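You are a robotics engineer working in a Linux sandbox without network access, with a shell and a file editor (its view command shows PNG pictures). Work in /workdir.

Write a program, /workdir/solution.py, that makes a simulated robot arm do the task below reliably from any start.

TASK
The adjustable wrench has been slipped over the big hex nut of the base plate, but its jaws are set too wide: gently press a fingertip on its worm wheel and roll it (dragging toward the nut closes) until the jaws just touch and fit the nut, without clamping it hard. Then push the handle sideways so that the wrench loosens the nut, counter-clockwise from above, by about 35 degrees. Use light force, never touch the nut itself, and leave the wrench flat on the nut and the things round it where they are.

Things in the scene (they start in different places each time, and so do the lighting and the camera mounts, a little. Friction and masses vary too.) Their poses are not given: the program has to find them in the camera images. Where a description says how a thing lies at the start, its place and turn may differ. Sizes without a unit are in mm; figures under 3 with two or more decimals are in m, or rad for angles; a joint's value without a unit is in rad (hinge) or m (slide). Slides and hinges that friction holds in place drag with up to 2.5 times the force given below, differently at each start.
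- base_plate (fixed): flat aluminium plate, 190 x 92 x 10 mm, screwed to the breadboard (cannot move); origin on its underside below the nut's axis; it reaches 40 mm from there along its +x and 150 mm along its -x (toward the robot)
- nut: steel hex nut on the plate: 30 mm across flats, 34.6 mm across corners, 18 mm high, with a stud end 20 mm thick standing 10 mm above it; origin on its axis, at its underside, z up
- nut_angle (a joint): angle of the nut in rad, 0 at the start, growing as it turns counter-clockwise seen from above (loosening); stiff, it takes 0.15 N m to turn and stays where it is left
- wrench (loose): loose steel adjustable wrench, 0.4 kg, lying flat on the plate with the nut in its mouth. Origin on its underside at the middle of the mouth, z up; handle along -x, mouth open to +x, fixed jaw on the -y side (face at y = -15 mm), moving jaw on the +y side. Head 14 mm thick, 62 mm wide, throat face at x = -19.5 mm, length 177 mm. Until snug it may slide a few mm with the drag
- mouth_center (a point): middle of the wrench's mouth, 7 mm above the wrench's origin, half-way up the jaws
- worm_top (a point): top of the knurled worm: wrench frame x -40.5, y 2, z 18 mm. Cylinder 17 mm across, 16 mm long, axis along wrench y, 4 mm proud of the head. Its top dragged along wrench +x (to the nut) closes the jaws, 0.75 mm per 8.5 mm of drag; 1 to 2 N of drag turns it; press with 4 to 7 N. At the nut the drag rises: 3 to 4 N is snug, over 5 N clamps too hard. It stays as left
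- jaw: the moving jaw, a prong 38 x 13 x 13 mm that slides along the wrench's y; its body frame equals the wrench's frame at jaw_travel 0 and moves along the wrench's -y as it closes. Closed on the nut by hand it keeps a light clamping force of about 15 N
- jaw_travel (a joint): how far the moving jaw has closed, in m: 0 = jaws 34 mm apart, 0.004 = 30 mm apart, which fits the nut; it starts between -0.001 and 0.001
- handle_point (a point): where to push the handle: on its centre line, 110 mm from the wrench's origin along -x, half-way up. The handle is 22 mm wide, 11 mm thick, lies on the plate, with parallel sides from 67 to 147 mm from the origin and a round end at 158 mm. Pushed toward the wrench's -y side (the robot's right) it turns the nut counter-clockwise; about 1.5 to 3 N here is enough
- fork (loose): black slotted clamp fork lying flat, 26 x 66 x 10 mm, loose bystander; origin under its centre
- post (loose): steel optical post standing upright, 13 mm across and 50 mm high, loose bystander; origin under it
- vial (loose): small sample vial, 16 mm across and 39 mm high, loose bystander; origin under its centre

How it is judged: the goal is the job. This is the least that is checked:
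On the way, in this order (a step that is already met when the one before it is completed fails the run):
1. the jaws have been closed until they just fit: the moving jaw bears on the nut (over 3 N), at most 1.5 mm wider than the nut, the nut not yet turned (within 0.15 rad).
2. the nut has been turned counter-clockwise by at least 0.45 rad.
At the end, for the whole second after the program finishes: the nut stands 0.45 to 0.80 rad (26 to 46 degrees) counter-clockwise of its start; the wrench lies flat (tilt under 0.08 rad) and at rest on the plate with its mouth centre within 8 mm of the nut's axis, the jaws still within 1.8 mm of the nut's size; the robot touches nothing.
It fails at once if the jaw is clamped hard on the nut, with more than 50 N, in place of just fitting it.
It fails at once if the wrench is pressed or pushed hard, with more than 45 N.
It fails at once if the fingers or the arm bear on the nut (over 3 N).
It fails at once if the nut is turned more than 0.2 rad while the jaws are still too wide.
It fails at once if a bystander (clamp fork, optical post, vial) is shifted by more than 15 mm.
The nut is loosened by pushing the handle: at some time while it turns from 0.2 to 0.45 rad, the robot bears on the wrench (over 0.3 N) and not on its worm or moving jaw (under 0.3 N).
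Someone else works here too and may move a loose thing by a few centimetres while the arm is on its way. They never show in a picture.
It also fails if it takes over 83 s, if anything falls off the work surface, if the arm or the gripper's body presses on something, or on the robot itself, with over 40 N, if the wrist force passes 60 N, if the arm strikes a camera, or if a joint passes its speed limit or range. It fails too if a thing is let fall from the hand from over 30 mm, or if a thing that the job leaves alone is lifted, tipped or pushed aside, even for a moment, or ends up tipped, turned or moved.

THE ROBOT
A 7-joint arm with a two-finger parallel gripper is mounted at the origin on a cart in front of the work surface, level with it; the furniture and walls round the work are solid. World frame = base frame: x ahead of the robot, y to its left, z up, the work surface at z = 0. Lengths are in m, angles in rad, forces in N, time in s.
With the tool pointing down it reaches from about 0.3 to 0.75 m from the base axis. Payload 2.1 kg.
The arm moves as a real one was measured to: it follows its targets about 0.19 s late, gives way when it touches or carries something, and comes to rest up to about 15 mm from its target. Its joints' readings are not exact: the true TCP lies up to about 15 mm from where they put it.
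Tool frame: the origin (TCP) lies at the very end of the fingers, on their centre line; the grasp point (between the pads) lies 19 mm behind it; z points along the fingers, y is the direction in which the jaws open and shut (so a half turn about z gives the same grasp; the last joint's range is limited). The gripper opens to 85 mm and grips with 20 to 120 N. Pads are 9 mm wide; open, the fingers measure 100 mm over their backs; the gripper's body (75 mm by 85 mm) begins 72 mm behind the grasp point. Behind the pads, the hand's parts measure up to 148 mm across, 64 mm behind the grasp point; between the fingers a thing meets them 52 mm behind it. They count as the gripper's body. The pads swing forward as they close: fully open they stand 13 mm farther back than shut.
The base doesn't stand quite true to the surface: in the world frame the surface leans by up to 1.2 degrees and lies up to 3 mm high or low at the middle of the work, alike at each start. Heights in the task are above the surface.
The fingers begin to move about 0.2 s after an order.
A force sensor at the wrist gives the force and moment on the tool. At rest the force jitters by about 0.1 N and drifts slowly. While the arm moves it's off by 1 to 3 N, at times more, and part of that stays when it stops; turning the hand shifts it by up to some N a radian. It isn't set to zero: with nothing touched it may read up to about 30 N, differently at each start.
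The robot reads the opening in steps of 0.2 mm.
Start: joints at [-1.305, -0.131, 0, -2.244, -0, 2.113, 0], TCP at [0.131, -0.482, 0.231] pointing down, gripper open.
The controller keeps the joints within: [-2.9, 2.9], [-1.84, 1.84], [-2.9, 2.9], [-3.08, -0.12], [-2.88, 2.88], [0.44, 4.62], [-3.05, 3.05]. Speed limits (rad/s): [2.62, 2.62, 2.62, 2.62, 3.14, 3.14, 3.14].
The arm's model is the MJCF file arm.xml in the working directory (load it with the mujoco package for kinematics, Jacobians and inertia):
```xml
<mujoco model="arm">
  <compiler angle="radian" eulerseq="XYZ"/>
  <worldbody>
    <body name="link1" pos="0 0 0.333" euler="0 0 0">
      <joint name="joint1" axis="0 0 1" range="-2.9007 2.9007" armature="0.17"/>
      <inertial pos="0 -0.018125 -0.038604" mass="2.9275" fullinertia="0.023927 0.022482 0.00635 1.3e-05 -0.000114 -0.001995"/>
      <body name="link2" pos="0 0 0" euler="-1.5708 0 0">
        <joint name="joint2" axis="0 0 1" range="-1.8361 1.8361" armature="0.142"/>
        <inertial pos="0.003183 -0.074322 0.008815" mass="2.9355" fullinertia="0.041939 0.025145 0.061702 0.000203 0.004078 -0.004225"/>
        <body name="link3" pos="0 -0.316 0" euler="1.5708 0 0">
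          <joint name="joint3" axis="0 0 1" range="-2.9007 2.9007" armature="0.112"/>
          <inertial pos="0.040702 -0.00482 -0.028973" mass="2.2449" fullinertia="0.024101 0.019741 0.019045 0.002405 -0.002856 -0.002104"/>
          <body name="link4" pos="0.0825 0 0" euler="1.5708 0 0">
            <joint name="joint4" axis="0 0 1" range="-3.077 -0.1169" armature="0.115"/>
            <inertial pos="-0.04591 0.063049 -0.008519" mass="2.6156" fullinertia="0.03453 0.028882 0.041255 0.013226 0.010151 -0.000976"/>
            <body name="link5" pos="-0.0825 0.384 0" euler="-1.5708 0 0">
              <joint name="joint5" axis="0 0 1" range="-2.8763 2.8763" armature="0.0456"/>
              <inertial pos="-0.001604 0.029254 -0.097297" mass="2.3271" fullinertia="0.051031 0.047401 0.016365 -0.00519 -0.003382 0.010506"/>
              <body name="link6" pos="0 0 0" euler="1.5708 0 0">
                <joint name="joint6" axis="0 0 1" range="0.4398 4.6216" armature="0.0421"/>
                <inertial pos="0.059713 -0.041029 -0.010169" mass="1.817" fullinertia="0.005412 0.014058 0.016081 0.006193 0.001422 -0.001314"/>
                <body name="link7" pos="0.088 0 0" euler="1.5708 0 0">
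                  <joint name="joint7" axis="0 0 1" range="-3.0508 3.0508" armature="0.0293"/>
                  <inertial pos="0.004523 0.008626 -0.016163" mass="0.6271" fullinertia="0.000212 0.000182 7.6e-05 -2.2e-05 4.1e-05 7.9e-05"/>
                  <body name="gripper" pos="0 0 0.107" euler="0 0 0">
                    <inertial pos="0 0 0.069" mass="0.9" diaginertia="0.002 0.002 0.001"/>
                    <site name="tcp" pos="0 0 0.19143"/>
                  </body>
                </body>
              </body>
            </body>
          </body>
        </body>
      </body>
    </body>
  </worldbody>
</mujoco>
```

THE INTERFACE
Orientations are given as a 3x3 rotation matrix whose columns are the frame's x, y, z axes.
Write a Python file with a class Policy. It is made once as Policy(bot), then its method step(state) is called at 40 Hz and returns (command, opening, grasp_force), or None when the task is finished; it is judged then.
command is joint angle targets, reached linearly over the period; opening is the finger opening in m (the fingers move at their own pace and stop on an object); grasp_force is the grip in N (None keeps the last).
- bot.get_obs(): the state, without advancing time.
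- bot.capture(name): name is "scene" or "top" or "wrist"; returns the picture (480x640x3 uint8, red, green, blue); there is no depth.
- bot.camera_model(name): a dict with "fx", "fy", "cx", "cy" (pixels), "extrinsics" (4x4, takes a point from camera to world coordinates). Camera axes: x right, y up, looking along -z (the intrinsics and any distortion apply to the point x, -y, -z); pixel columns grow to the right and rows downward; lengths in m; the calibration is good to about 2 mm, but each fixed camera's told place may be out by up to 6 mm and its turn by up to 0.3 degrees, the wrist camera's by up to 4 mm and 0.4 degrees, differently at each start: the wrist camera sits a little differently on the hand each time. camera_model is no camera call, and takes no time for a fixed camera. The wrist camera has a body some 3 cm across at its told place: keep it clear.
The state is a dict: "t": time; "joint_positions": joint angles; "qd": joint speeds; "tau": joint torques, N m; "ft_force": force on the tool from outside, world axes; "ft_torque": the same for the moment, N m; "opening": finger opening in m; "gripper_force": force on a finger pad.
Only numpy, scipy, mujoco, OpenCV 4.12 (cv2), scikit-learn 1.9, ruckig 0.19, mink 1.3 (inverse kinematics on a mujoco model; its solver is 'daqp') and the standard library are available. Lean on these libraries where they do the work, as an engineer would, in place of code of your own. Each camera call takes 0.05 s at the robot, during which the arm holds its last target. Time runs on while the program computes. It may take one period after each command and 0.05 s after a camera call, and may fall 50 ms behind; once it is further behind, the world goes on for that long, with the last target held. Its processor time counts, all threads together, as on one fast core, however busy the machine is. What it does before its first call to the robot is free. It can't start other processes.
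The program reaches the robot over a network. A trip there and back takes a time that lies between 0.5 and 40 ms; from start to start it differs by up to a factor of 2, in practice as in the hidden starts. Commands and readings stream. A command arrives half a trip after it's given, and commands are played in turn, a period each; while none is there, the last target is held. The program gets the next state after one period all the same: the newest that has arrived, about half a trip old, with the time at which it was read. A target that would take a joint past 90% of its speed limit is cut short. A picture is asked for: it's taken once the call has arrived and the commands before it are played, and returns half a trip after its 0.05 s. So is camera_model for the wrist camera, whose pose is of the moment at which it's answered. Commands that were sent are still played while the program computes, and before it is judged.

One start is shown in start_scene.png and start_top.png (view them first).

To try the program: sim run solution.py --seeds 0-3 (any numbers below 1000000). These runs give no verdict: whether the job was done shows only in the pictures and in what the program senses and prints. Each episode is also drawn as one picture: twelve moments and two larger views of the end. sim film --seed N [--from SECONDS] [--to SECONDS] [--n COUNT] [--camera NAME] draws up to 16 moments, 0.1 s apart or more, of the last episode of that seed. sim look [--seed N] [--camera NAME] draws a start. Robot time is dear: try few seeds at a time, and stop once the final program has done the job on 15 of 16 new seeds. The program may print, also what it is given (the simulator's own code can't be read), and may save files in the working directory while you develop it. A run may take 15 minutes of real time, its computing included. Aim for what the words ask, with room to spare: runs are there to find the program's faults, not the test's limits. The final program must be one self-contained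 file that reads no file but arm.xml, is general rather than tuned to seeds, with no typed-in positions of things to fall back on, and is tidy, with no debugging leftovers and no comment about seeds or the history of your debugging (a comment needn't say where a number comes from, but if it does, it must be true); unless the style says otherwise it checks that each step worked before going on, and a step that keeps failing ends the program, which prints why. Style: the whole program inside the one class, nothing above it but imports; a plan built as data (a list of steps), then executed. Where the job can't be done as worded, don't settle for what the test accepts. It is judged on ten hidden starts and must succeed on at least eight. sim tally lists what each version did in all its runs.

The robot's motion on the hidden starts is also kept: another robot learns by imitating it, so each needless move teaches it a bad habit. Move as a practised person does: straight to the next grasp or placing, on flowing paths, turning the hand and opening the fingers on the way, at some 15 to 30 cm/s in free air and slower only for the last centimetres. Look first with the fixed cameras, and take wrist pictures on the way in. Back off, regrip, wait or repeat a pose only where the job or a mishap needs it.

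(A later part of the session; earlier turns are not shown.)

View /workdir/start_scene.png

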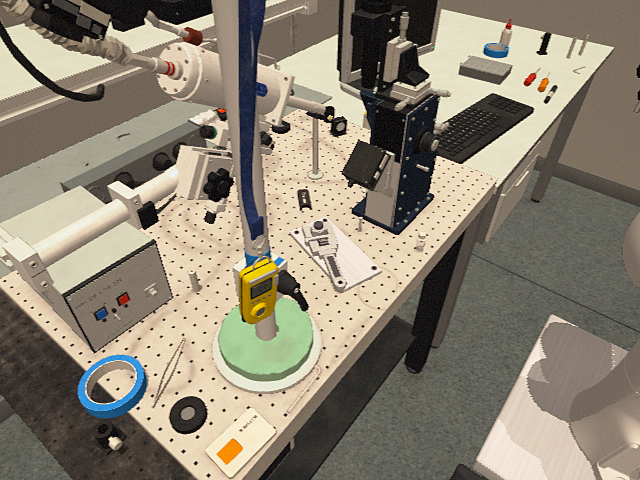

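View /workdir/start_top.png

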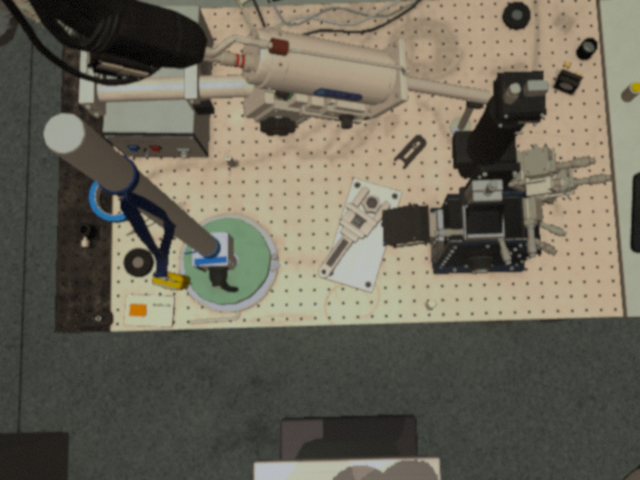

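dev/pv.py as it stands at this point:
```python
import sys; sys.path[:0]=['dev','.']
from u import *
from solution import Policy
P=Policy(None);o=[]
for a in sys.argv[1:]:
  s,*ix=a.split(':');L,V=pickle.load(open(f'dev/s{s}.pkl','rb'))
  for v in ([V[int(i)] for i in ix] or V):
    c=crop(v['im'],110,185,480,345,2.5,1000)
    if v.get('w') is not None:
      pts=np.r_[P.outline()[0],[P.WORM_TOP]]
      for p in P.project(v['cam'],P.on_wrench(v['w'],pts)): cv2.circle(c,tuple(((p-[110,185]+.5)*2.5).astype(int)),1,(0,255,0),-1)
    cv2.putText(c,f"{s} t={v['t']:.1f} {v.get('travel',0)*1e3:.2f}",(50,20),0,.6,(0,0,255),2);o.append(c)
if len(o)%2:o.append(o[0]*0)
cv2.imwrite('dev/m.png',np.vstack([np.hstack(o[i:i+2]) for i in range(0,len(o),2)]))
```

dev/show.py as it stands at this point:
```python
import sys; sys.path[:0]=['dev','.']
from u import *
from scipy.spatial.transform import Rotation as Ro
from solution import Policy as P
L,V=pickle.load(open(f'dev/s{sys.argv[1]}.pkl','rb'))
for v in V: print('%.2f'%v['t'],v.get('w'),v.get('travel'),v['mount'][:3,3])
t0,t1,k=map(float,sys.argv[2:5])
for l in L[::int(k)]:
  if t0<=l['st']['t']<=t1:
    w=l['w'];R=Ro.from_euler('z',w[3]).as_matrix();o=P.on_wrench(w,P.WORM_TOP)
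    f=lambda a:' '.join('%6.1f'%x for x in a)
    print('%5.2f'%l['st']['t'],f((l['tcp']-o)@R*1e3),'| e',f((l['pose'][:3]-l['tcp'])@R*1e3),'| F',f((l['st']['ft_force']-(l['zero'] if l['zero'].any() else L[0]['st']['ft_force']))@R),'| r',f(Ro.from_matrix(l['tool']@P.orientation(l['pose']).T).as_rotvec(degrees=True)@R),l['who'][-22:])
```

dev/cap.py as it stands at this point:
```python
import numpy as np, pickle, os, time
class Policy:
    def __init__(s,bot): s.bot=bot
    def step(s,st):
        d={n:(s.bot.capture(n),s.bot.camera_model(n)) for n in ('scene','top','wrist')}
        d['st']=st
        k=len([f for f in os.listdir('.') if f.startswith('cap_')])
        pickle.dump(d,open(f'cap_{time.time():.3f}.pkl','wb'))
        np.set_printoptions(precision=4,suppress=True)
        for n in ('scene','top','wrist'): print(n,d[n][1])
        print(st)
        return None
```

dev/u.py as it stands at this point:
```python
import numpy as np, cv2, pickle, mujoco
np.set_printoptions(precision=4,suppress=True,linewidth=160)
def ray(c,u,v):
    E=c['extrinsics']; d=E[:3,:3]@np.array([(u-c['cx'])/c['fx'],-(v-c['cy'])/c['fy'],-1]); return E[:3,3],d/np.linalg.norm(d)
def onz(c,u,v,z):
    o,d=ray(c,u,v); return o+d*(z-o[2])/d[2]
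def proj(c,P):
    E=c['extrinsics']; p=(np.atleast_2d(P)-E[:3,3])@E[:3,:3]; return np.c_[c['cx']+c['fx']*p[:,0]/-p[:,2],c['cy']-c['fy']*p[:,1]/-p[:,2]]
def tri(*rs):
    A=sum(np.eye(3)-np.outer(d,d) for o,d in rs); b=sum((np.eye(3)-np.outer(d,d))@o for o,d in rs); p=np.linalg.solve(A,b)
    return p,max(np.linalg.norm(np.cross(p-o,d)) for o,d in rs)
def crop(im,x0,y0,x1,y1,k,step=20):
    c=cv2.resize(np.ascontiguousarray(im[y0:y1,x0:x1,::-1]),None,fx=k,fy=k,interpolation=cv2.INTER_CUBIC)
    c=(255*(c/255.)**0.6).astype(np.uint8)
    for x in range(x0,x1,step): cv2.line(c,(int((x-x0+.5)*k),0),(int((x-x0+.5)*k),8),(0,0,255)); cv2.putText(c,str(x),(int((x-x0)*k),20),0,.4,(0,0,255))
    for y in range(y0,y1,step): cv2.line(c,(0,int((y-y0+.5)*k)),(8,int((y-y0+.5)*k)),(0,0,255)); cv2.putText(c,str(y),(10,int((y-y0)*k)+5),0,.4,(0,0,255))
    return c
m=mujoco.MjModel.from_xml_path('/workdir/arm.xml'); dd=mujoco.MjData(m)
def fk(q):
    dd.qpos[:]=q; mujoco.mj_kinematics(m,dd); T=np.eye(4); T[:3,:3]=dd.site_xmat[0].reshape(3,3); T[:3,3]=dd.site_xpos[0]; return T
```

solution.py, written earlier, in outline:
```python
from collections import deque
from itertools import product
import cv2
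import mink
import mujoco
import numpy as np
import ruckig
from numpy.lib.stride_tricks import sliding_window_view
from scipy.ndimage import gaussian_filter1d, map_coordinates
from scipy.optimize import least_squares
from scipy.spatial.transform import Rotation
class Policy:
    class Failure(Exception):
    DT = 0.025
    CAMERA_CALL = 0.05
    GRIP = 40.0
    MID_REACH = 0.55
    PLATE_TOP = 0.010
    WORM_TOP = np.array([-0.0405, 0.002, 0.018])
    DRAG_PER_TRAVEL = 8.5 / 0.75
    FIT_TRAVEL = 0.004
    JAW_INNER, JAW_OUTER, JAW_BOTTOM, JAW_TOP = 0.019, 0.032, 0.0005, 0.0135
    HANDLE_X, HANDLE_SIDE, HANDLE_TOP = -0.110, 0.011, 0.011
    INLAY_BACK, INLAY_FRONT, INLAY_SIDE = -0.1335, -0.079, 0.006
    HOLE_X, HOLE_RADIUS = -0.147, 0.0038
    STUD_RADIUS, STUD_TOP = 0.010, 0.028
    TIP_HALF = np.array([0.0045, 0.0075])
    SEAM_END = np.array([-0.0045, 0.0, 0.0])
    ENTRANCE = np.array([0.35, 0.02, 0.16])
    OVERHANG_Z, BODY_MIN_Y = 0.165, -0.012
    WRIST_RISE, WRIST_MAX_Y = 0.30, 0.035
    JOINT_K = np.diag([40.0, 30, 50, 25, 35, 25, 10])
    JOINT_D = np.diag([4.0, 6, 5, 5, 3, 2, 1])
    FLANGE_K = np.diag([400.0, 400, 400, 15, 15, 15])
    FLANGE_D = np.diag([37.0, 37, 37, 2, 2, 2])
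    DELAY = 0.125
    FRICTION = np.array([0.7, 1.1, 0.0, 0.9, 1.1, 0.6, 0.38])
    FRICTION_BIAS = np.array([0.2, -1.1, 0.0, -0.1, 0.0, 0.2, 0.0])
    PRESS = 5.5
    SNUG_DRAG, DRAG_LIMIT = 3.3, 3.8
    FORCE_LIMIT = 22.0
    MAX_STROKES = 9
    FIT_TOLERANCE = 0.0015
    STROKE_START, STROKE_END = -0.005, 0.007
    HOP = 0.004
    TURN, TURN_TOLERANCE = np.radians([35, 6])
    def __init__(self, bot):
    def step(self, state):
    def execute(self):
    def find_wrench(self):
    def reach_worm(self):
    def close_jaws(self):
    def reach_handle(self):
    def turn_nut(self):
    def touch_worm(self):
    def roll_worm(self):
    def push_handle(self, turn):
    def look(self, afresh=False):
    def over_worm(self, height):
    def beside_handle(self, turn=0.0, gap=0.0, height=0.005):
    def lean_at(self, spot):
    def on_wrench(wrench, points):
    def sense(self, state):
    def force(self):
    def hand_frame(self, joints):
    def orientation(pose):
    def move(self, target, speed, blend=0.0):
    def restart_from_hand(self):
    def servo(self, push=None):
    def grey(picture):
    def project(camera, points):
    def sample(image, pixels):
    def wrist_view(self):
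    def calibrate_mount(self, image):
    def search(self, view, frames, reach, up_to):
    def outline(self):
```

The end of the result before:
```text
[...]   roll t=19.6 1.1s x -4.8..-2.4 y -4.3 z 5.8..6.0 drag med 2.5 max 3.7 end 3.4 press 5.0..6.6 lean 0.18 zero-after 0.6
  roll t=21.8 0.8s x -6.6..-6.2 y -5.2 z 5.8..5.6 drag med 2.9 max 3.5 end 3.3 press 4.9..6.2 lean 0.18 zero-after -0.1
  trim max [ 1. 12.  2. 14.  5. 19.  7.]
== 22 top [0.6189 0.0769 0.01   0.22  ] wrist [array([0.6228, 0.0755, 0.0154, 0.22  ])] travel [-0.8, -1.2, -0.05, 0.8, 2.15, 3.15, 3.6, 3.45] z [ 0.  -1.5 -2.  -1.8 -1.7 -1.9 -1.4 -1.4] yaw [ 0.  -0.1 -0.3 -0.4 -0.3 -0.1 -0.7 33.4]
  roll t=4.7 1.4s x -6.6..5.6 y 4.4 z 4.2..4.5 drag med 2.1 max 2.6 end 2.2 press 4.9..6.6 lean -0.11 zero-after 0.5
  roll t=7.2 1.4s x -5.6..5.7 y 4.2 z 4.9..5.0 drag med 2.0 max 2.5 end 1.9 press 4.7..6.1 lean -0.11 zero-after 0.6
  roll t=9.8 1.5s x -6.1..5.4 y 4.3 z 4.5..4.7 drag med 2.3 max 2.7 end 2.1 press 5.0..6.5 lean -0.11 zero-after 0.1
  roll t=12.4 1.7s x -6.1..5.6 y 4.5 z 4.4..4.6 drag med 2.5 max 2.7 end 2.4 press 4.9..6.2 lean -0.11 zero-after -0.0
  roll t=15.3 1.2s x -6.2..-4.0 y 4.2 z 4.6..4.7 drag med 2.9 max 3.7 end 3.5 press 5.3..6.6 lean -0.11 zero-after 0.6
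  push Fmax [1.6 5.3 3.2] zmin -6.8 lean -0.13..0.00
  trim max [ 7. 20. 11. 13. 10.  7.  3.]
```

```bash
cd /workdir; python dev/pv.py 11:0:1:2:3:4:11 8:6 22:6; python dev/show.py 11 3.3 9 3
```

View /workdir/dev/m.png

View /workdir/pics/film_9_11.png

```text
3.27 [ 0.587  -0.0587  0.0056 -0.3149] -0.000699999999999994 [-0.078   0.0023 -0.1703]
3.98 [ 0.5854 -0.0535  0.0119 -0.3203] -0.000299999999999993 [-0.078   0.0023 -0.1703]
5.67 [ 0.5868 -0.0537  0.013  -0.3389] -0.00024999999999999285 [-0.078   0.0023 -0.1703]
7.60 None None [-0.078   0.0023 -0.1703]
8.18 [ 0.5867 -0.0541  0.0142 -0.4494] 0.000450000000000009 [-0.078   0.0023 -0.1703]
10.99 [ 0.5863 -0.0547  0.0129 -0.4491] 0.0015000000000000117 [-0.078   0.0023 -0.1703]
13.00 [ 0.5866 -0.0542  0.0133 -0.4465] 0.001600000000000012 [-0.078   0.0023 -0.1703]
15.11 [ 0.5867 -0.0542  0.0133 -0.4384] 0.0018000000000000125 [-0.078   0.0023 -0.1703]
17.12 [ 0.5866 -0.0541  0.0131 -0.4263] 0.0019500000000000134 [-0.078   0.0023 -0.1703]
18.82 [ 0.5868 -0.0541  0.0134 -0.4178] 0.0019000000000000128 [-0.078   0.0023 -0.1703]
20.83 [ 0.5868 -0.0541  0.0133 -0.4125] 0.0020500000000000127 [-0.078   0.0023 -0.1703]
22.67 [ 0.587  -0.0539  0.0134 -0.4008] 0.0021000000000000133 [-0.078   0.0023 -0.1703]
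 3.33  -29.5    2.1   67.1 | e    7.2   -1.0   -6.2 | F    1.6   -0.6   -0.7 | r    0.4    0.2    0.4 reach_worm/move
 3.40  -25.4    0.6   61.9 | e    6.1   -0.8   -6.3 | F    0.4    0.0   -0.9 | r    0.5    0.4    0.3 reach_worm/move
 3.48  -23.4    0.2   58.4 | e    6.3   -1.0  -10.0 | F    0.4    0.6    1.1 | r    0.6    0.5    0.2 reach_worm/move
 3.55  -22.0   -0.5   54.5 | e    7.1   -1.0  -14.9 | F   -0.7   -0.3    2.1 | r    0.7    0.5    0.3 reach_worm/move
 3.62  -20.3   -1.1   48.1 | e    7.6   -1.0  -17.5 | F    0.6    0.3    1.2 | r    0.8    0.5    0.4 reach_worm/move
 3.70  -18.2   -1.9   39.7 | e    7.7   -0.9  -17.4 | F   -1.2    0.6    0.6 | r    0.8    0.5    0.4 reach_worm/move
 3.77  -15.9   -2.6   30.7 | e    7.7   -0.7  -14.5 | F    0.0    0.4   -0.5 | r    0.8    0.5    0.4 reach_worm/move
 3.85  -13.6   -3.3   22.5 | e    7.5   -0.7   -9.6 | F    0.7    0.5   -0.8 | r    0.8    0.5    0.4 reach_worm/move
 4.01   -5.6   -9.4    7.4 | e    3.7    0.2   -1.7 | F    0.3    0.4   -0.4 | r    0.0    0.2    0.2 close_jaws/move
 4.08   -4.1   -9.8    7.3 | e    1.5    1.5   -1.6 | F    0.2   -0.4   -0.3 | r   -0.4   -0.0    0.1 close_jaws/move
 4.16   -3.3  -10.0    7.7 | e   -0.3    3.5   -2.6 | F   -0.2   -0.3    0.1 | r   -1.0   -0.3    0.2 close_jaws/move
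 4.23   -3.6   -9.2    7.4 | e   -1.0    4.3   -3.0 | F    0.6   -0.8    0.6 | r   -1.2   -0.4    0.1 close_jaws/move
 4.31   -4.1   -8.4    7.0 | e   -0.9    3.9   -3.2 | F    0.3   -1.8    2.4 | r   -0.8   -0.2    0.1 e_jaws/touch_worm/move
 4.38   -4.3   -8.3    7.1 | e   -0.7    3.8   -4.1 | F    0.5   -1.5    2.0 | r   -0.4   -0.1    0.0 e_jaws/touch_worm/move
 4.46   -4.2   -8.4    7.0 | e   -0.8    3.9   -5.2 | F   -0.2   -0.7    1.9 | r   -0.3   -0.1   -0.0 e_jaws/touch_worm/move
 4.53   -4.2   -8.3    6.7 | e    0.2   -0.0    0.1 | F   -0.5   -1.0    3.4 | r   -0.3   -0.1   -0.0 close_jaws/roll_worm
 4.61   -4.1   -8.4    6.4 | e    0.8    0.1    0.4 | F   -0.7   -0.8    3.0 | r   -0.3   -0.1   -0.0 close_jaws/roll_worm
 4.68   -4.4   -9.1    5.5 | e    2.0    0.8    1.4 | F   -0.1    0.7    0.2 | r   -0.3   -0.0   -0.1 close_jaws/roll_worm
 4.76   -4.6  -10.0    3.5 | e    3.1    1.7    3.4 | F   -4.9    3.3   13.4 | r   -0.4    0.2   -0.1 close_jaws/roll_worm
 4.83   -3.5   -9.7    3.9 | e    2.6    1.4    3.0 | F   -1.2    0.4    1.0 | r   -0.3    0.2   -0.0 close_jaws/roll_worm
 4.91   -3.0   -9.7    3.9 | e    3.1    1.4    3.1 | F   -1.5    0.5    2.0 | r   -0.2    0.3   -0.0 close_jaws/roll_worm
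 4.98   -2.7   -9.7    3.8 | e    3.6    1.4    3.3 | F   -2.3    0.1    4.5 | r   -0.1    0.3   -0.0 close_jaws/roll_worm
 5.06   -2.1   -9.7    3.9 | e    3.9    1.4    3.3 | F   -2.5    0.1    4.2 | r   -0.1    0.3   -0.0 close_jaws/roll_worm
 5.13   -1.4   -9.7    3.9 | e    4.0    1.4    3.3 | F   -2.8    0.6    4.1 | r   -0.1    0.3   -0.0 close_jaws/roll_worm
 5.21   -1.3   -9.8    3.9 | e    4.3    1.5    3.3 | F   -3.7    1.3    4.5 | r   -0.1    0.4   -0.0 close_jaws/roll_worm
 5.28   -1.4   -9.7    3.9 | e    4.6    1.5    3.4 | F   -3.3    1.0    5.1 | r   -0.1    0.5   -0.1 close_jaws/roll_worm
 5.36   -1.4   -9.7    3.8 | e    5.1    1.5    3.4 | F   -3.3    0.8    4.6 | r   -0.1    0.5   -0.1 close_jaws/roll_worm
 5.43   -1.3   -9.8    3.9 | e    5.3    1.5    3.4 | F   -4.0    1.0    5.2 | r   -0.1    0.5   -0.1 close_jaws/roll_worm
 5.51   -1.3   -9.8    3.9 | e    5.4    1.5    3.4 | F   -4.0    1.3    5.2 | r   -0.1    0.6   -0.1 close_jaws/roll_worm
 5.58   -2.5  -10.8    2.7 | e    0.0    0.0    0.0 | F   -3.8    1.0    5.0 | r   -0.1    0.6   -0.1 close_jaws/move
 5.74   -2.5  -10.8    2.7 | e   -0.0    0.0    0.6 | F   -3.6    0.6    5.2 | r   -0.1    0.6   -0.1 close_jaws/move
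 5.82   -2.5  -10.8    2.8 | e   -0.0    0.0    2.3 | F   -3.5    0.7    4.4 | r   -0.1    0.6   -0.1 close_jaws/move
 5.89   -2.2  -10.7    3.4 | e   -0.4   -0.0    3.1 | F   -0.0    0.4   -1.2 | r   -0.1    0.5   -0.1 close_jaws/move
 5.97   -1.5  -10.5    4.9 | e   -1.6    0.9    2.4 | F   -0.1    0.8   -1.1 | r   -0.1    0.4    0.2 close_jaws/move
 6.04   -1.0  -10.1    5.9 | e   -2.9    2.9    2.0 | F   -0.1    0.5   -0.9 | r   -0.1    0.4    0.5 close_jaws/move
 6.12   -1.7   -8.9    6.2 | e   -3.0    3.8    2.3 | F    1.1   -2.2   -1.4 | r   -0.1    0.4    0.7 close_jaws/move
 6.19   -3.3   -7.5    6.3 | e   -1.7    3.0    2.7 | F    0.4   -0.8   -0.1 | r   -0.1    0.3    0.4 e_jaws/touch_worm/move
 6.27   -4.8   -6.3    6.5 | e   -0.1    1.8    1.8 | F   -0.1    0.5   -0.4 | r   -0.1    0.3    0.0 e_jaws/touch_worm/move
 6.34   -5.9   -5.9    6.9 | e    0.9    1.5    0.2 | F    0.1    0.1    0.3 | r   -0.1    0.2   -0.1 e_jaws/touch_worm/move
 6.42   -6.2   -5.4    6.5 | e    1.2    0.9   -0.6 | F   -0.3   -0.1    1.3 | r   -0.0    0.2   -0.1 e_jaws/touch_worm/move
 6.49   -5.8   -5.3    6.3 | e    0.3    0.0    0.1 | F   -2.0   -1.0    3.2 | r   -0.0    0.0   -0.0 close_jaws/roll_worm
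 6.57   -5.9   -5.4    6.1 | e    1.2    0.2    0.4 | F   -1.1   -0.4    4.6 | r   -0.1   -0.0   -0.0 close_jaws/roll_worm
 6.64   -6.2   -6.0    5.3 | e    2.4    0.7    1.3 | F   -0.3    0.1    2.0 | r   -0.1    0.0   -0.1 close_jaws/roll_worm
 6.72   -6.4   -6.5    3.9 | e    3.5    1.3    2.7 | F   -0.0   -0.2    1.6 | r   -0.1    0.2   -0.1 close_jaws/roll_worm
 6.79   -6.1   -6.9    2.9 | e    4.1    1.7    3.8 | F   -1.6   -0.2    3.3 | r   -0.2    0.2   -0.1 close_jaws/roll_worm
 6.87   -5.6   -6.8    3.0 | e    4.5    1.6    3.8 | F   -1.6   -0.4    2.7 | r   -0.2    0.2   -0.1 close_jaws/roll_worm
 6.94   -5.4   -6.9    2.8 | e    5.2    1.7    3.9 | F   -2.2   -0.1    4.4 | r   -0.2    0.2   -0.1 close_jaws/roll_worm
 7.02   -5.0   -6.9    2.9 | e    5.7    1.7    3.9 | F   -2.1   -0.4    3.5 | r   -0.1    0.2   -0.1 close_jaws/roll_worm
 7.09   -4.4   -6.8    2.9 | e    5.9    1.6    4.0 | F   -2.4   -0.4    4.5 | r   -0.1    0.2   -0.0 close_jaws/roll_worm
 7.17   -3.7   -6.8    2.9 | e    6.1    1.6    4.0 | F   -2.6   -0.3    4.2 | r   -0.1    0.2   -0.0 close_jaws/roll_worm
 7.24   -3.1   -6.8    2.9 | e    6.0    1.6    4.1 | F   -4.2    0.0    6.3 | r   -0.1    0.2   -0.0 close_jaws/roll_worm
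 7.32   -3.1   -6.8    2.9 | e    6.1    1.6    4.1 | F   -3.7   -0.3    5.0 | r   -0.1    0.2   -0.0 close_jaws/roll_worm
 7.39   -3.2   -6.8    2.9 | e    6.4    1.6    4.1 | F   -3.6   -0.2    5.3 | r   -0.1    0.2   -0.0 close_jaws/roll_worm
 7.47   -3.1   -6.8    2.9 | e    6.7    1.6    4.1 | F   -3.8   -0.3    5.3 | r   -0.1    0.2   -0.0 close_jaws/roll_worm
 7.62   -3.1   -6.8    2.9 | e   -0.0   -0.0    0.1 | F   -3.7   -0.4    5.4 | r   -0.1    0.3   -0.0 close_jaws/look/move
 7.70   -3.1   -6.8    2.9 | e   -0.0   -0.0    1.3 | F   -3.7   -0.3    5.4 | r   -0.1    0.3   -0.0 close_jaws/look/move
 7.78   -3.1   -6.8    3.1 | e   -0.1   -0.0    4.5 | F   -2.7   -0.7    2.9 | r   -0.1    0.2   -0.0 close_jaws/look/move
 7.85   -2.4   -6.6    4.5 | e   -0.7   -0.2    7.6 | F   -0.6    0.1   -0.6 | r   -0.1    0.1   -0.0 close_jaws/look/move
 7.92   -0.8   -6.0    8.2 | e   -2.4   -0.8    7.8 | F   -0.9   -0.0   -0.4 | r    0.0   -0.2    0.0 close_jaws/look/move
 8.00   -0.0   -5.6   12.8 | e   -3.1   -1.2    4.9 | F   -0.3    0.8    0.9 | r    0.1   -0.5    0.0 close_jaws/look/move
 8.07   -0.5   -5.4   16.2 | e   -2.7   -1.4    1.7 | F   -0.5    0.1    0.6 | r    0.1   -0.5    0.1 close_jaws/look/move
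 8.23   -1.6   -9.8   16.2 | e    0.5    0.2    0.5 | F   -0.3    0.3    0.2 | r    0.2   -0.5    0.1 close_jaws/move
 8.31   -2.1  -10.0   15.9 | e    1.0    0.4    2.2 | F   -0.1    0.3   -0.1 | r    0.2   -0.4    0.1 close_jaws/move
 8.38   -2.2   -9.7   16.3 | e    1.1    0.1    3.5 | F   -0.1    0.2   -0.0 | r    0.2   -0.4    0.1 close_jaws/move
 8.46   -2.5   -9.5   17.8 | e    1.0    0.3    2.2 | F   -0.3    0.3   -0.0 | r    0.1   -0.4    0.2 close_jaws/move
 8.53   -2.9   -9.3   19.5 | e    0.9    0.8   -0.7 | F   -0.2    0.3    0.2 | r   -0.1   -0.3    0.8 close_jaws/move
 8.61   -3.4   -8.8   19.7 | e    0.9    0.9   -2.5 | F   -0.4    0.1    0.1 | r   -0.2   -0.2    1.6 close_jaws/move
 8.68   -4.1   -8.5   18.8 | e    1.2    1.2   -3.3 | F   -0.4    0.5    0.2 | r   -0.3   -0.0    1.9 close_jaws/move
 8.76   -4.5   -8.0   17.6 | e    1.2    1.4   -3.6 | F   -0.7    0.3    0.3 | r   -0.3   -0.0    1.9 close_jaws/move
 8.83   -4.9   -7.4   16.1 | e    1.1    1.4   -3.7 | F   -0.1   -0.3    0.6 | r   -0.3    0.0    1.8 close_jaws/move
 8.91   -5.3   -6.9   14.4 | e    1.1    1.5   -3.6 | F   -0.2    0.0    0.4 | r   -0.3    0.0    1.7 close_jaws/move
 8.98   -5.7   -6.3   12.6 | e    1.0    1.6   -3.3 | F   -0.3    0.3   -0.2 | r   -0.3   -0.0    1.1 close_jaws/move
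```

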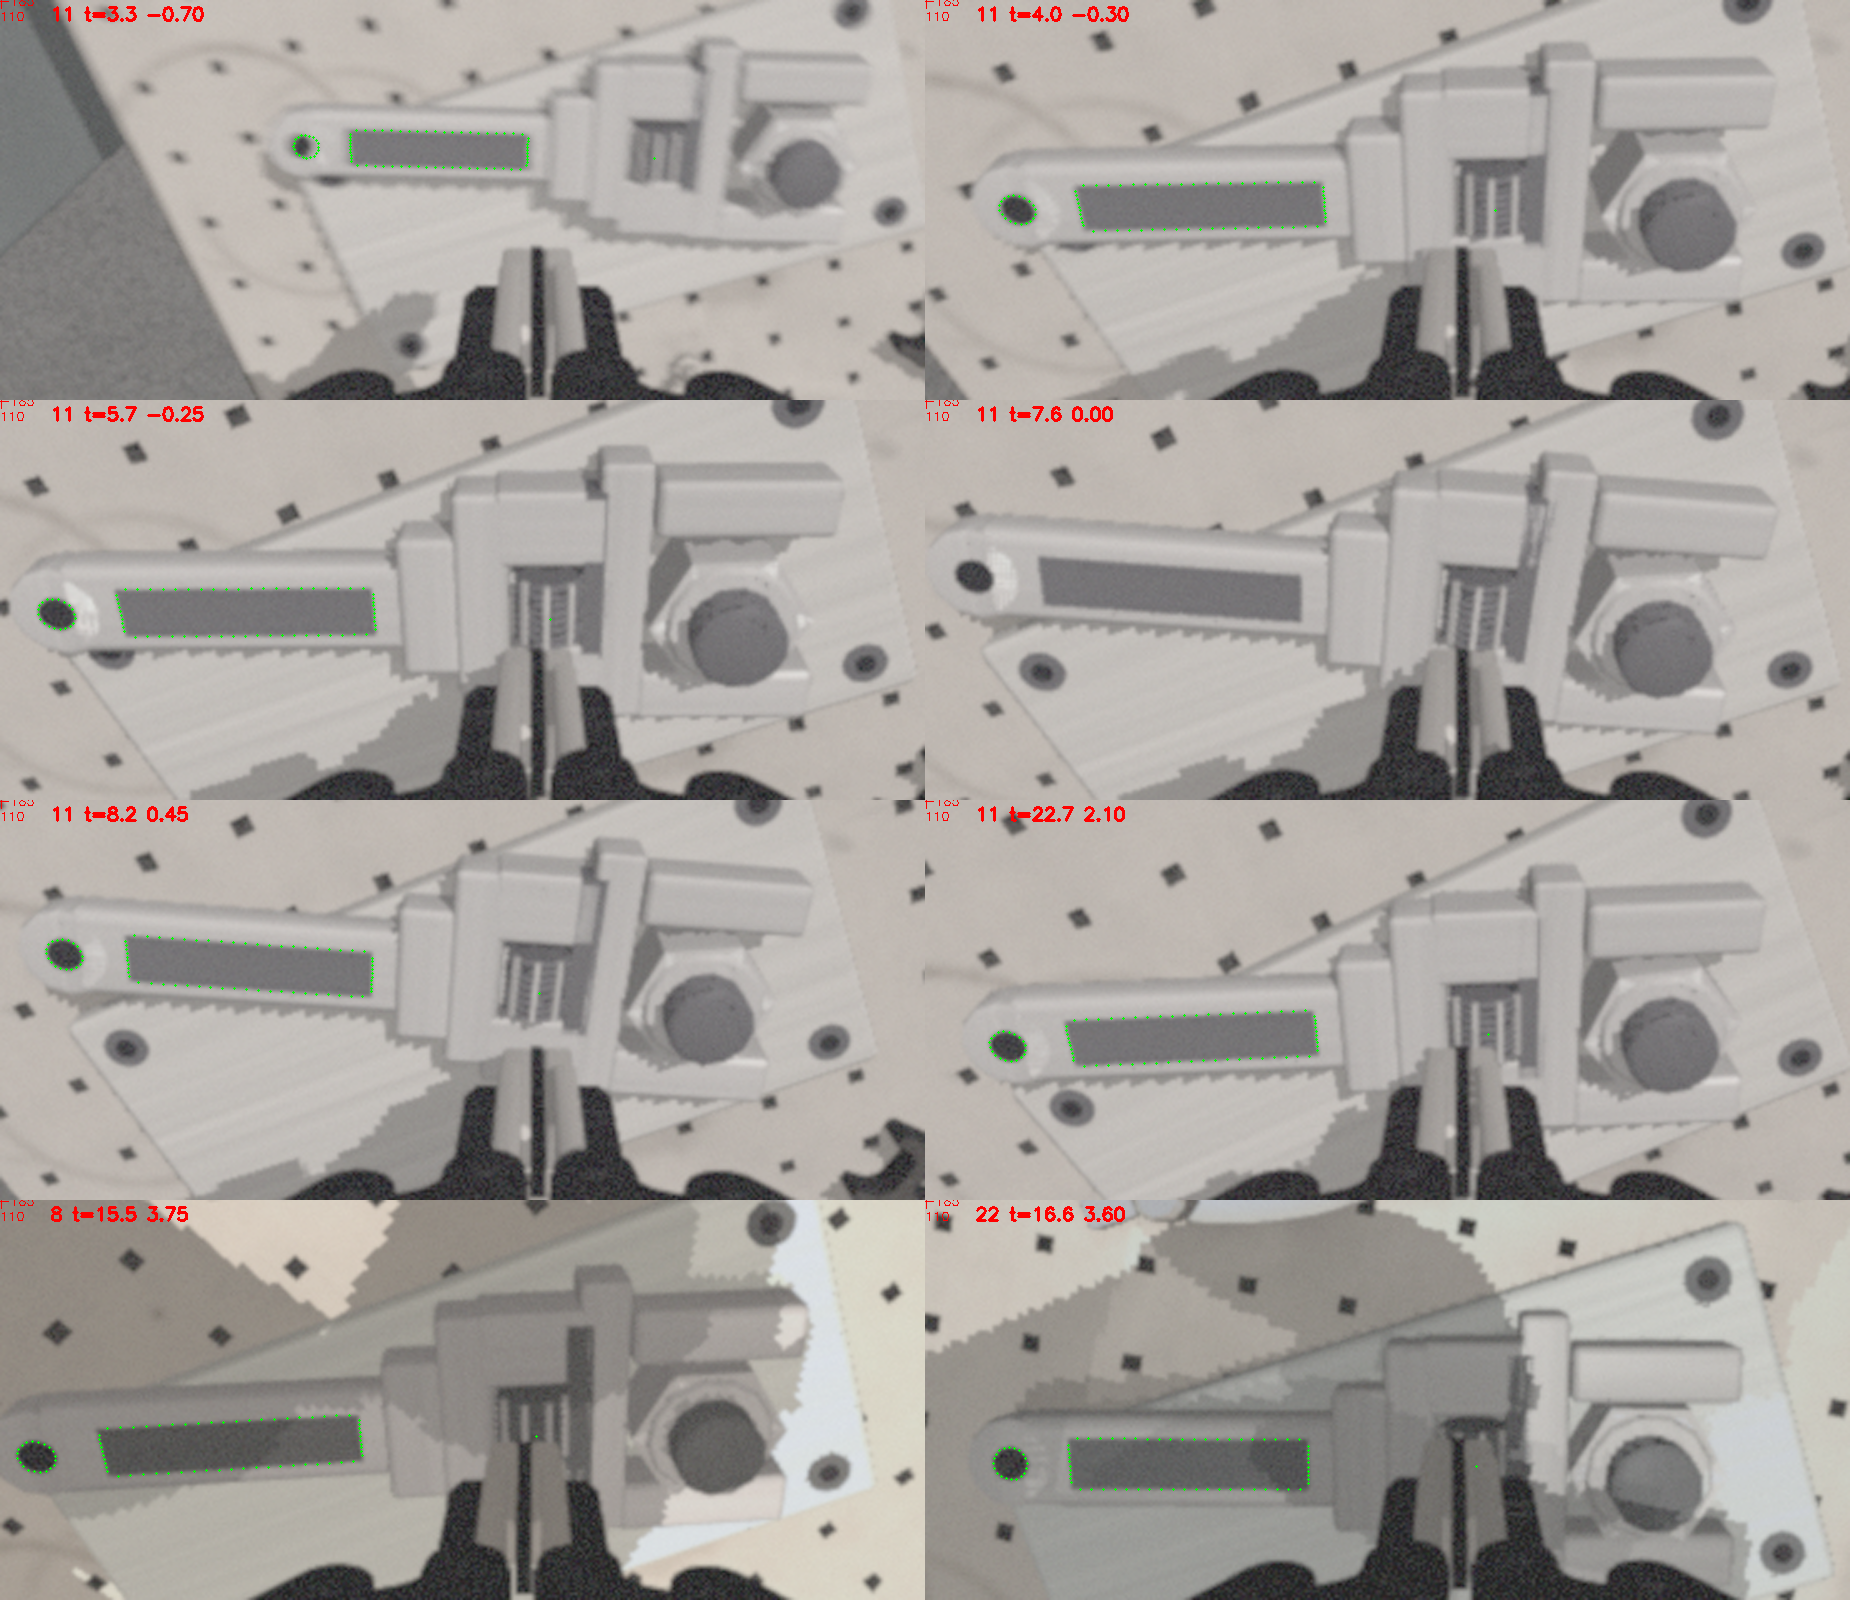

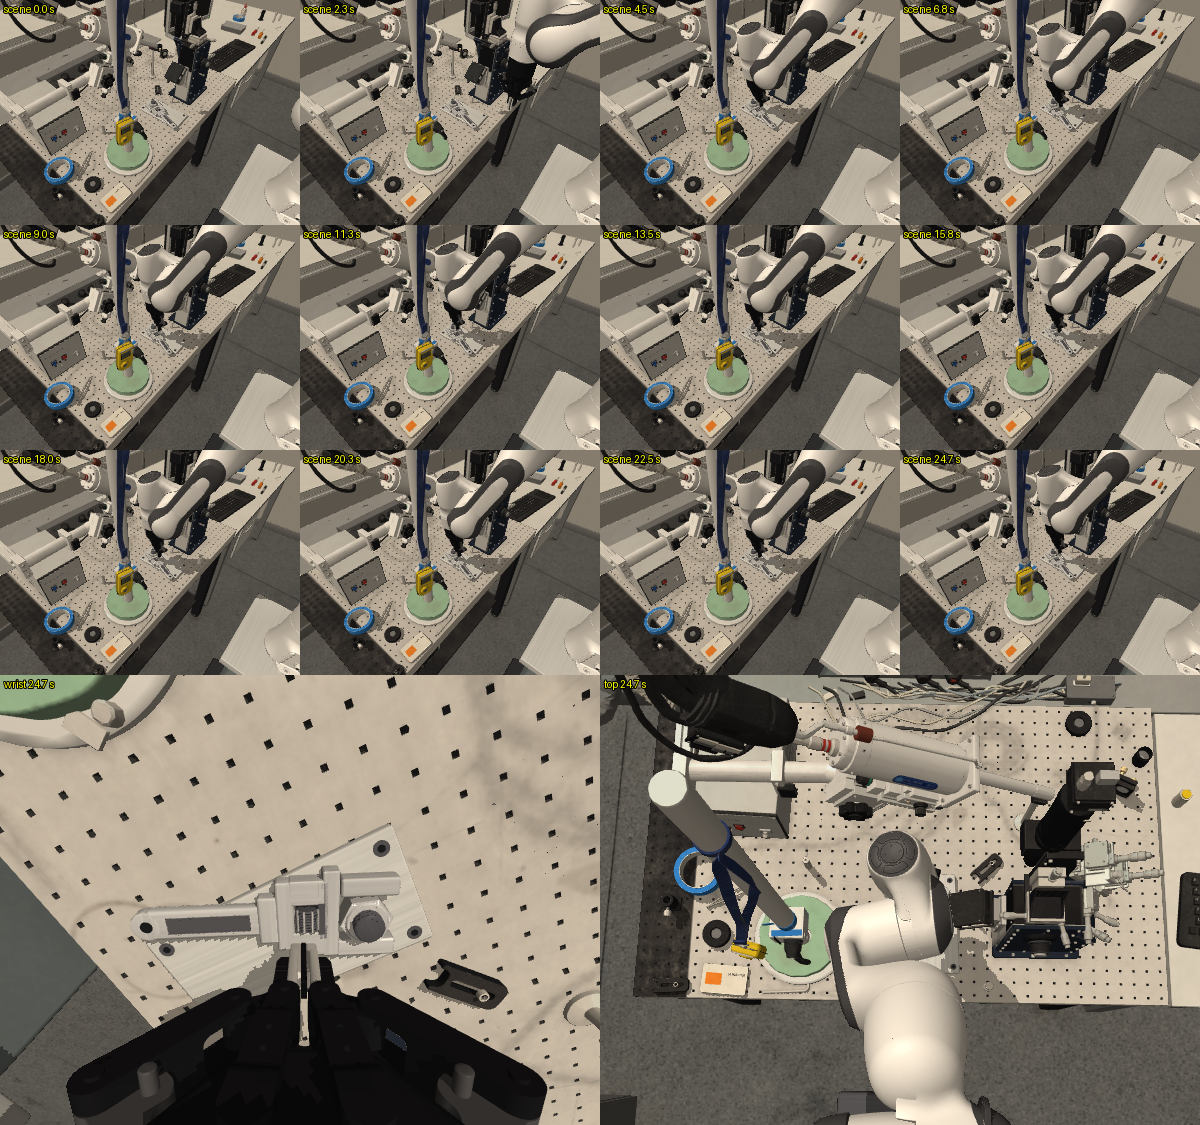

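```bash
cd /workdir; cat > dev/cap.py <<'E'
import numpy as np, pickle, time
class Policy:
    def __init__(s,bot): s.bot=bot; s.n=0
    def step(s,st):
        s.n+=1
        if s.n==1: s.q=st['joint_positions']; s.d=dict(st=st,cam=s.bot.camera_model('wrist'),open=s.bot.capture('wrist'))
        if s.n<48: return s.q,0.,40
        s.d['shut']=s.bot.capture('wrist'); n='log_%d.pkl'%(time.time()*1e3%1e9); pickle.dump(s.d,open(n,'wb')); print('LOG',n,st['opening'])
E
sim run dev/cap.py --seeds 0,3,8,11,22,1,2,4,5,6,7,9,10,12 > dev/out.txt; awk '/^seed [0-9]+:/{s=$2+0} /LOG/{system("mv "$2" dev/h"s".pkl")}' dev/out.txt; head -4 dev/out.txt
cat > dev/scale.py <<'E'
import sys; sys.path[:0]=['dev','.']
from u import *
from solution import Policy
from scipy.optimize import least_squares
from scipy.spatial.transform import Rotation as Ro
P=Policy(None)
for s in (0,3,8,11,22):
  L,V=pickle.load(open(f'dev/s{s}.pkl','rb'));v=V[2];c=v['cam'];w=v['w'];g=np.log(P.grey(v['im']))
  b=cv2.morphologyEx(cv2.GaussianBlur(g,(0,0),1),cv2.MORPH_BLACKHAT,np.ones((19,19)))>.35
  n,lab,st,ce=cv2.connectedComponentsWithStats(b.astype('u1'));ok=(st[:,4]>25)&(st[:,4]<160)&(abs(st[:,2]-st[:,3])<4)&(ce[:,1]<340)&(ce[:,1]>8)&(abs(ce[:,0]-320)<310);uv=ce[ok]
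  X=np.array([onz(c,*p,w[2]-.01) for p in uv])
  best=max(((abs(np.exp(2j*np.pi*(X@Ro.from_euler('z',a).as_matrix())[:,:2]/p).sum(0)).sum(),a,p) for a in np.linspace(-.06,.06,25) for p in np.linspace(.024,.026,21)))
  R=Ro.from_euler('z',best[1]).as_matrix();Y=(X@R)[:,:2]/best[2];ph=np.angle(np.exp(2j*np.pi*Y).sum(0))/2/np.pi;I=np.round(Y-ph);k=abs(Y-ph-I).max(1)<.2
  G=np.c_[(I[k]+ph)*.025,np.zeros(k.sum())]@R.T-[w[0],w[1],0]
  r=least_squares(lambda x:(proj(c,Ro.from_rotvec(x[3:]).apply(G)+x[:3])-uv[k]).ravel(),np.r_[w[:3],0,0,0],loss='soft_l1',f_scale=.3)
  T=np.eye(4);T[:3,:3]=Ro.from_rotvec(r.x[3:]).as_matrix();T[:3,3]=r.x[:3]
  c2={**c,'extrinsics':np.linalg.inv(T)@c['extrinsics']};P.mount=v['mount'];g0=np.r_[(np.linalg.inv(T)@np.r_[w[:3],1])[:3],w[3]-r.x[5]]
  P.wrench=w2=P.fit((P.grey(v['im']),c2),g0)
  print(s,k.sum(),np.median(abs(r.fun)).round(2),'tilt',np.degrees(r.x[3:]).round(2),'z above board',w2[2].round(4),'worm diff',((T@np.r_[P.on_wrench(w2,P.WORM_TOP),1])[:3]-P.on_wrench(w,P.WORM_TOP))*1e3,'travel',v['travel'].round(5),P.jaw_travel((P.grey(v['im']),c2)).round(5))
o=[]
for s in (0,3,8,11,22,1,2,4,5,6,7,9,10,12):
  d=pickle.load(open(f'dev/h{s}.pkl','rb'));P.wrist_camera=d['cam'];M=np.linalg.inv(fk(d['st']['joint_positions']))@d['cam']['extrinsics'];P.mount=M.copy()
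  try:P.calibrate_mount(P.grey(d['shut']))
  except Exception as e:print(e)
  print(s,M[:3,3],M[:3,2],round(d['cam']['fx'],1),(P.mount-M)[:3,3]*1e3);o.append(d)
cv2.imwrite('dev/m.png',np.vstack([np.hstack([crop(o[i]['shut'],0,240,640,480,1.5,40) for i in (0,3)]),np.hstack([crop(o[3]['open'],160,270,280,380,8),crop(o[3]['shut'],260,270,380,380,8)])]))
E
python dev/scale.py
```

View /workdir/dev/m.png

```text
seed 0: ran (2.63 s)
  peaks (forces smoothed over 0.04 s; joint_speed as a share of its limit): {'wrist_N': 0.22, 'joint_speed': 0.0}
  printed:
    LOG log_219552959.pkl 0.0
0 82 0.15 tilt [-0.81 -1.14  0.08] z above board 0.0098 worm diff [0.4552 1.4492 3.0993] travel 0.0007 0.0014
3 80 0.18 tilt [-0.88 -1.21  0.24] z above board 0.0102 worm diff [1.1632 1.4533 3.846 ] travel 0.00085 0.0021
8 72 0.19 tilt [-0.99 -1.66  0.38] z above board 0.0103 worm diff [1.7792 1.7492 4.4768] travel -0.00035 0.00105
11 75 0.17 tilt [-0.9  -1.73  0.59] z above board 0.0097 worm diff [1.1069 2.4843 4.4919] travel -0.00025 0.00135
22 70 0.19 tilt [-0.15 -1.55 -0.09] z above board 0.01 worm diff [0.1223 1.4218 3.8735] travel -5e-05 0.00075
0 [-0.0742 -0.0002 -0.1713] [-0.2645 -0.0001 -0.9644] 340.5 [-3.774   2.0713  1.0351]
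3 [-0.0742 -0.0002 -0.1714] [-0.2645 -0.0001 -0.9644] 340.5 [-1.6852  0.9628  0.4621]
8 [-0.0742 -0.0002 -0.1713] [-0.2645 -0.0001 -0.9644] 340.5 [-2.1844 -0.3826  0.5991]
11 [-0.0742 -0.0002 -0.1714] [-0.2645 -0.0001 -0.9644] 340.5 [-3.2601  2.3616  0.894 ]
22 [-0.0742 -0.0002 -0.1714] [-0.2645 -0.0001 -0.9644] 340.5 [-1.7007  1.399   0.4664]
1 [-0.0742 -0.0002 -0.1714] [-0.2645 -0.0001 -0.9644] 340.5 [-2.7293 -1.9853  0.7488]
2 [-0.0742 -0.0002 -0.1713] [-0.2645 -0.0001 -0.9644] 340.5 [-3.7566  1.6003  1.0301]
4 [-0.0742 -0.0002 -0.1713] [-0.2645 -0.0001 -0.9644] 340.5 [ 0.3998  0.8438 -0.1097]
5 [-0.0742 -0.0002 -0.1714] [-0.2645 -0.0001 -0.9644] 340.5 [ 1.9408  1.9543 -0.5326]
6 [-0.0742 -0.0002 -0.1713] [-0.2645 -0.0001 -0.9644] 340.5 [-2.2004  2.1676  0.6033]
7 [-0.0742 -0.0002 -0.1714] [-0.2646 -0.0001 -0.9644] 340.5 [-1.7084 -0.2713  0.4687]
9 [-0.0742 -0.0002 -0.1713] [-0.2644 -0.0001 -0.9644] 340.5 [-0.6211  2.556   0.1701]
10 [-0.0742 -0.0002 -0.1714] [-0.2645 -0.0001 -0.9644] 340.5 [-2.2079 -1.8498  0.6058]
12 [-0.0742 -0.0002 -0.1714] [-0.2645 -0.0001 -0.9644] 340.5 [-1.1679  0.6074  0.3203]
```

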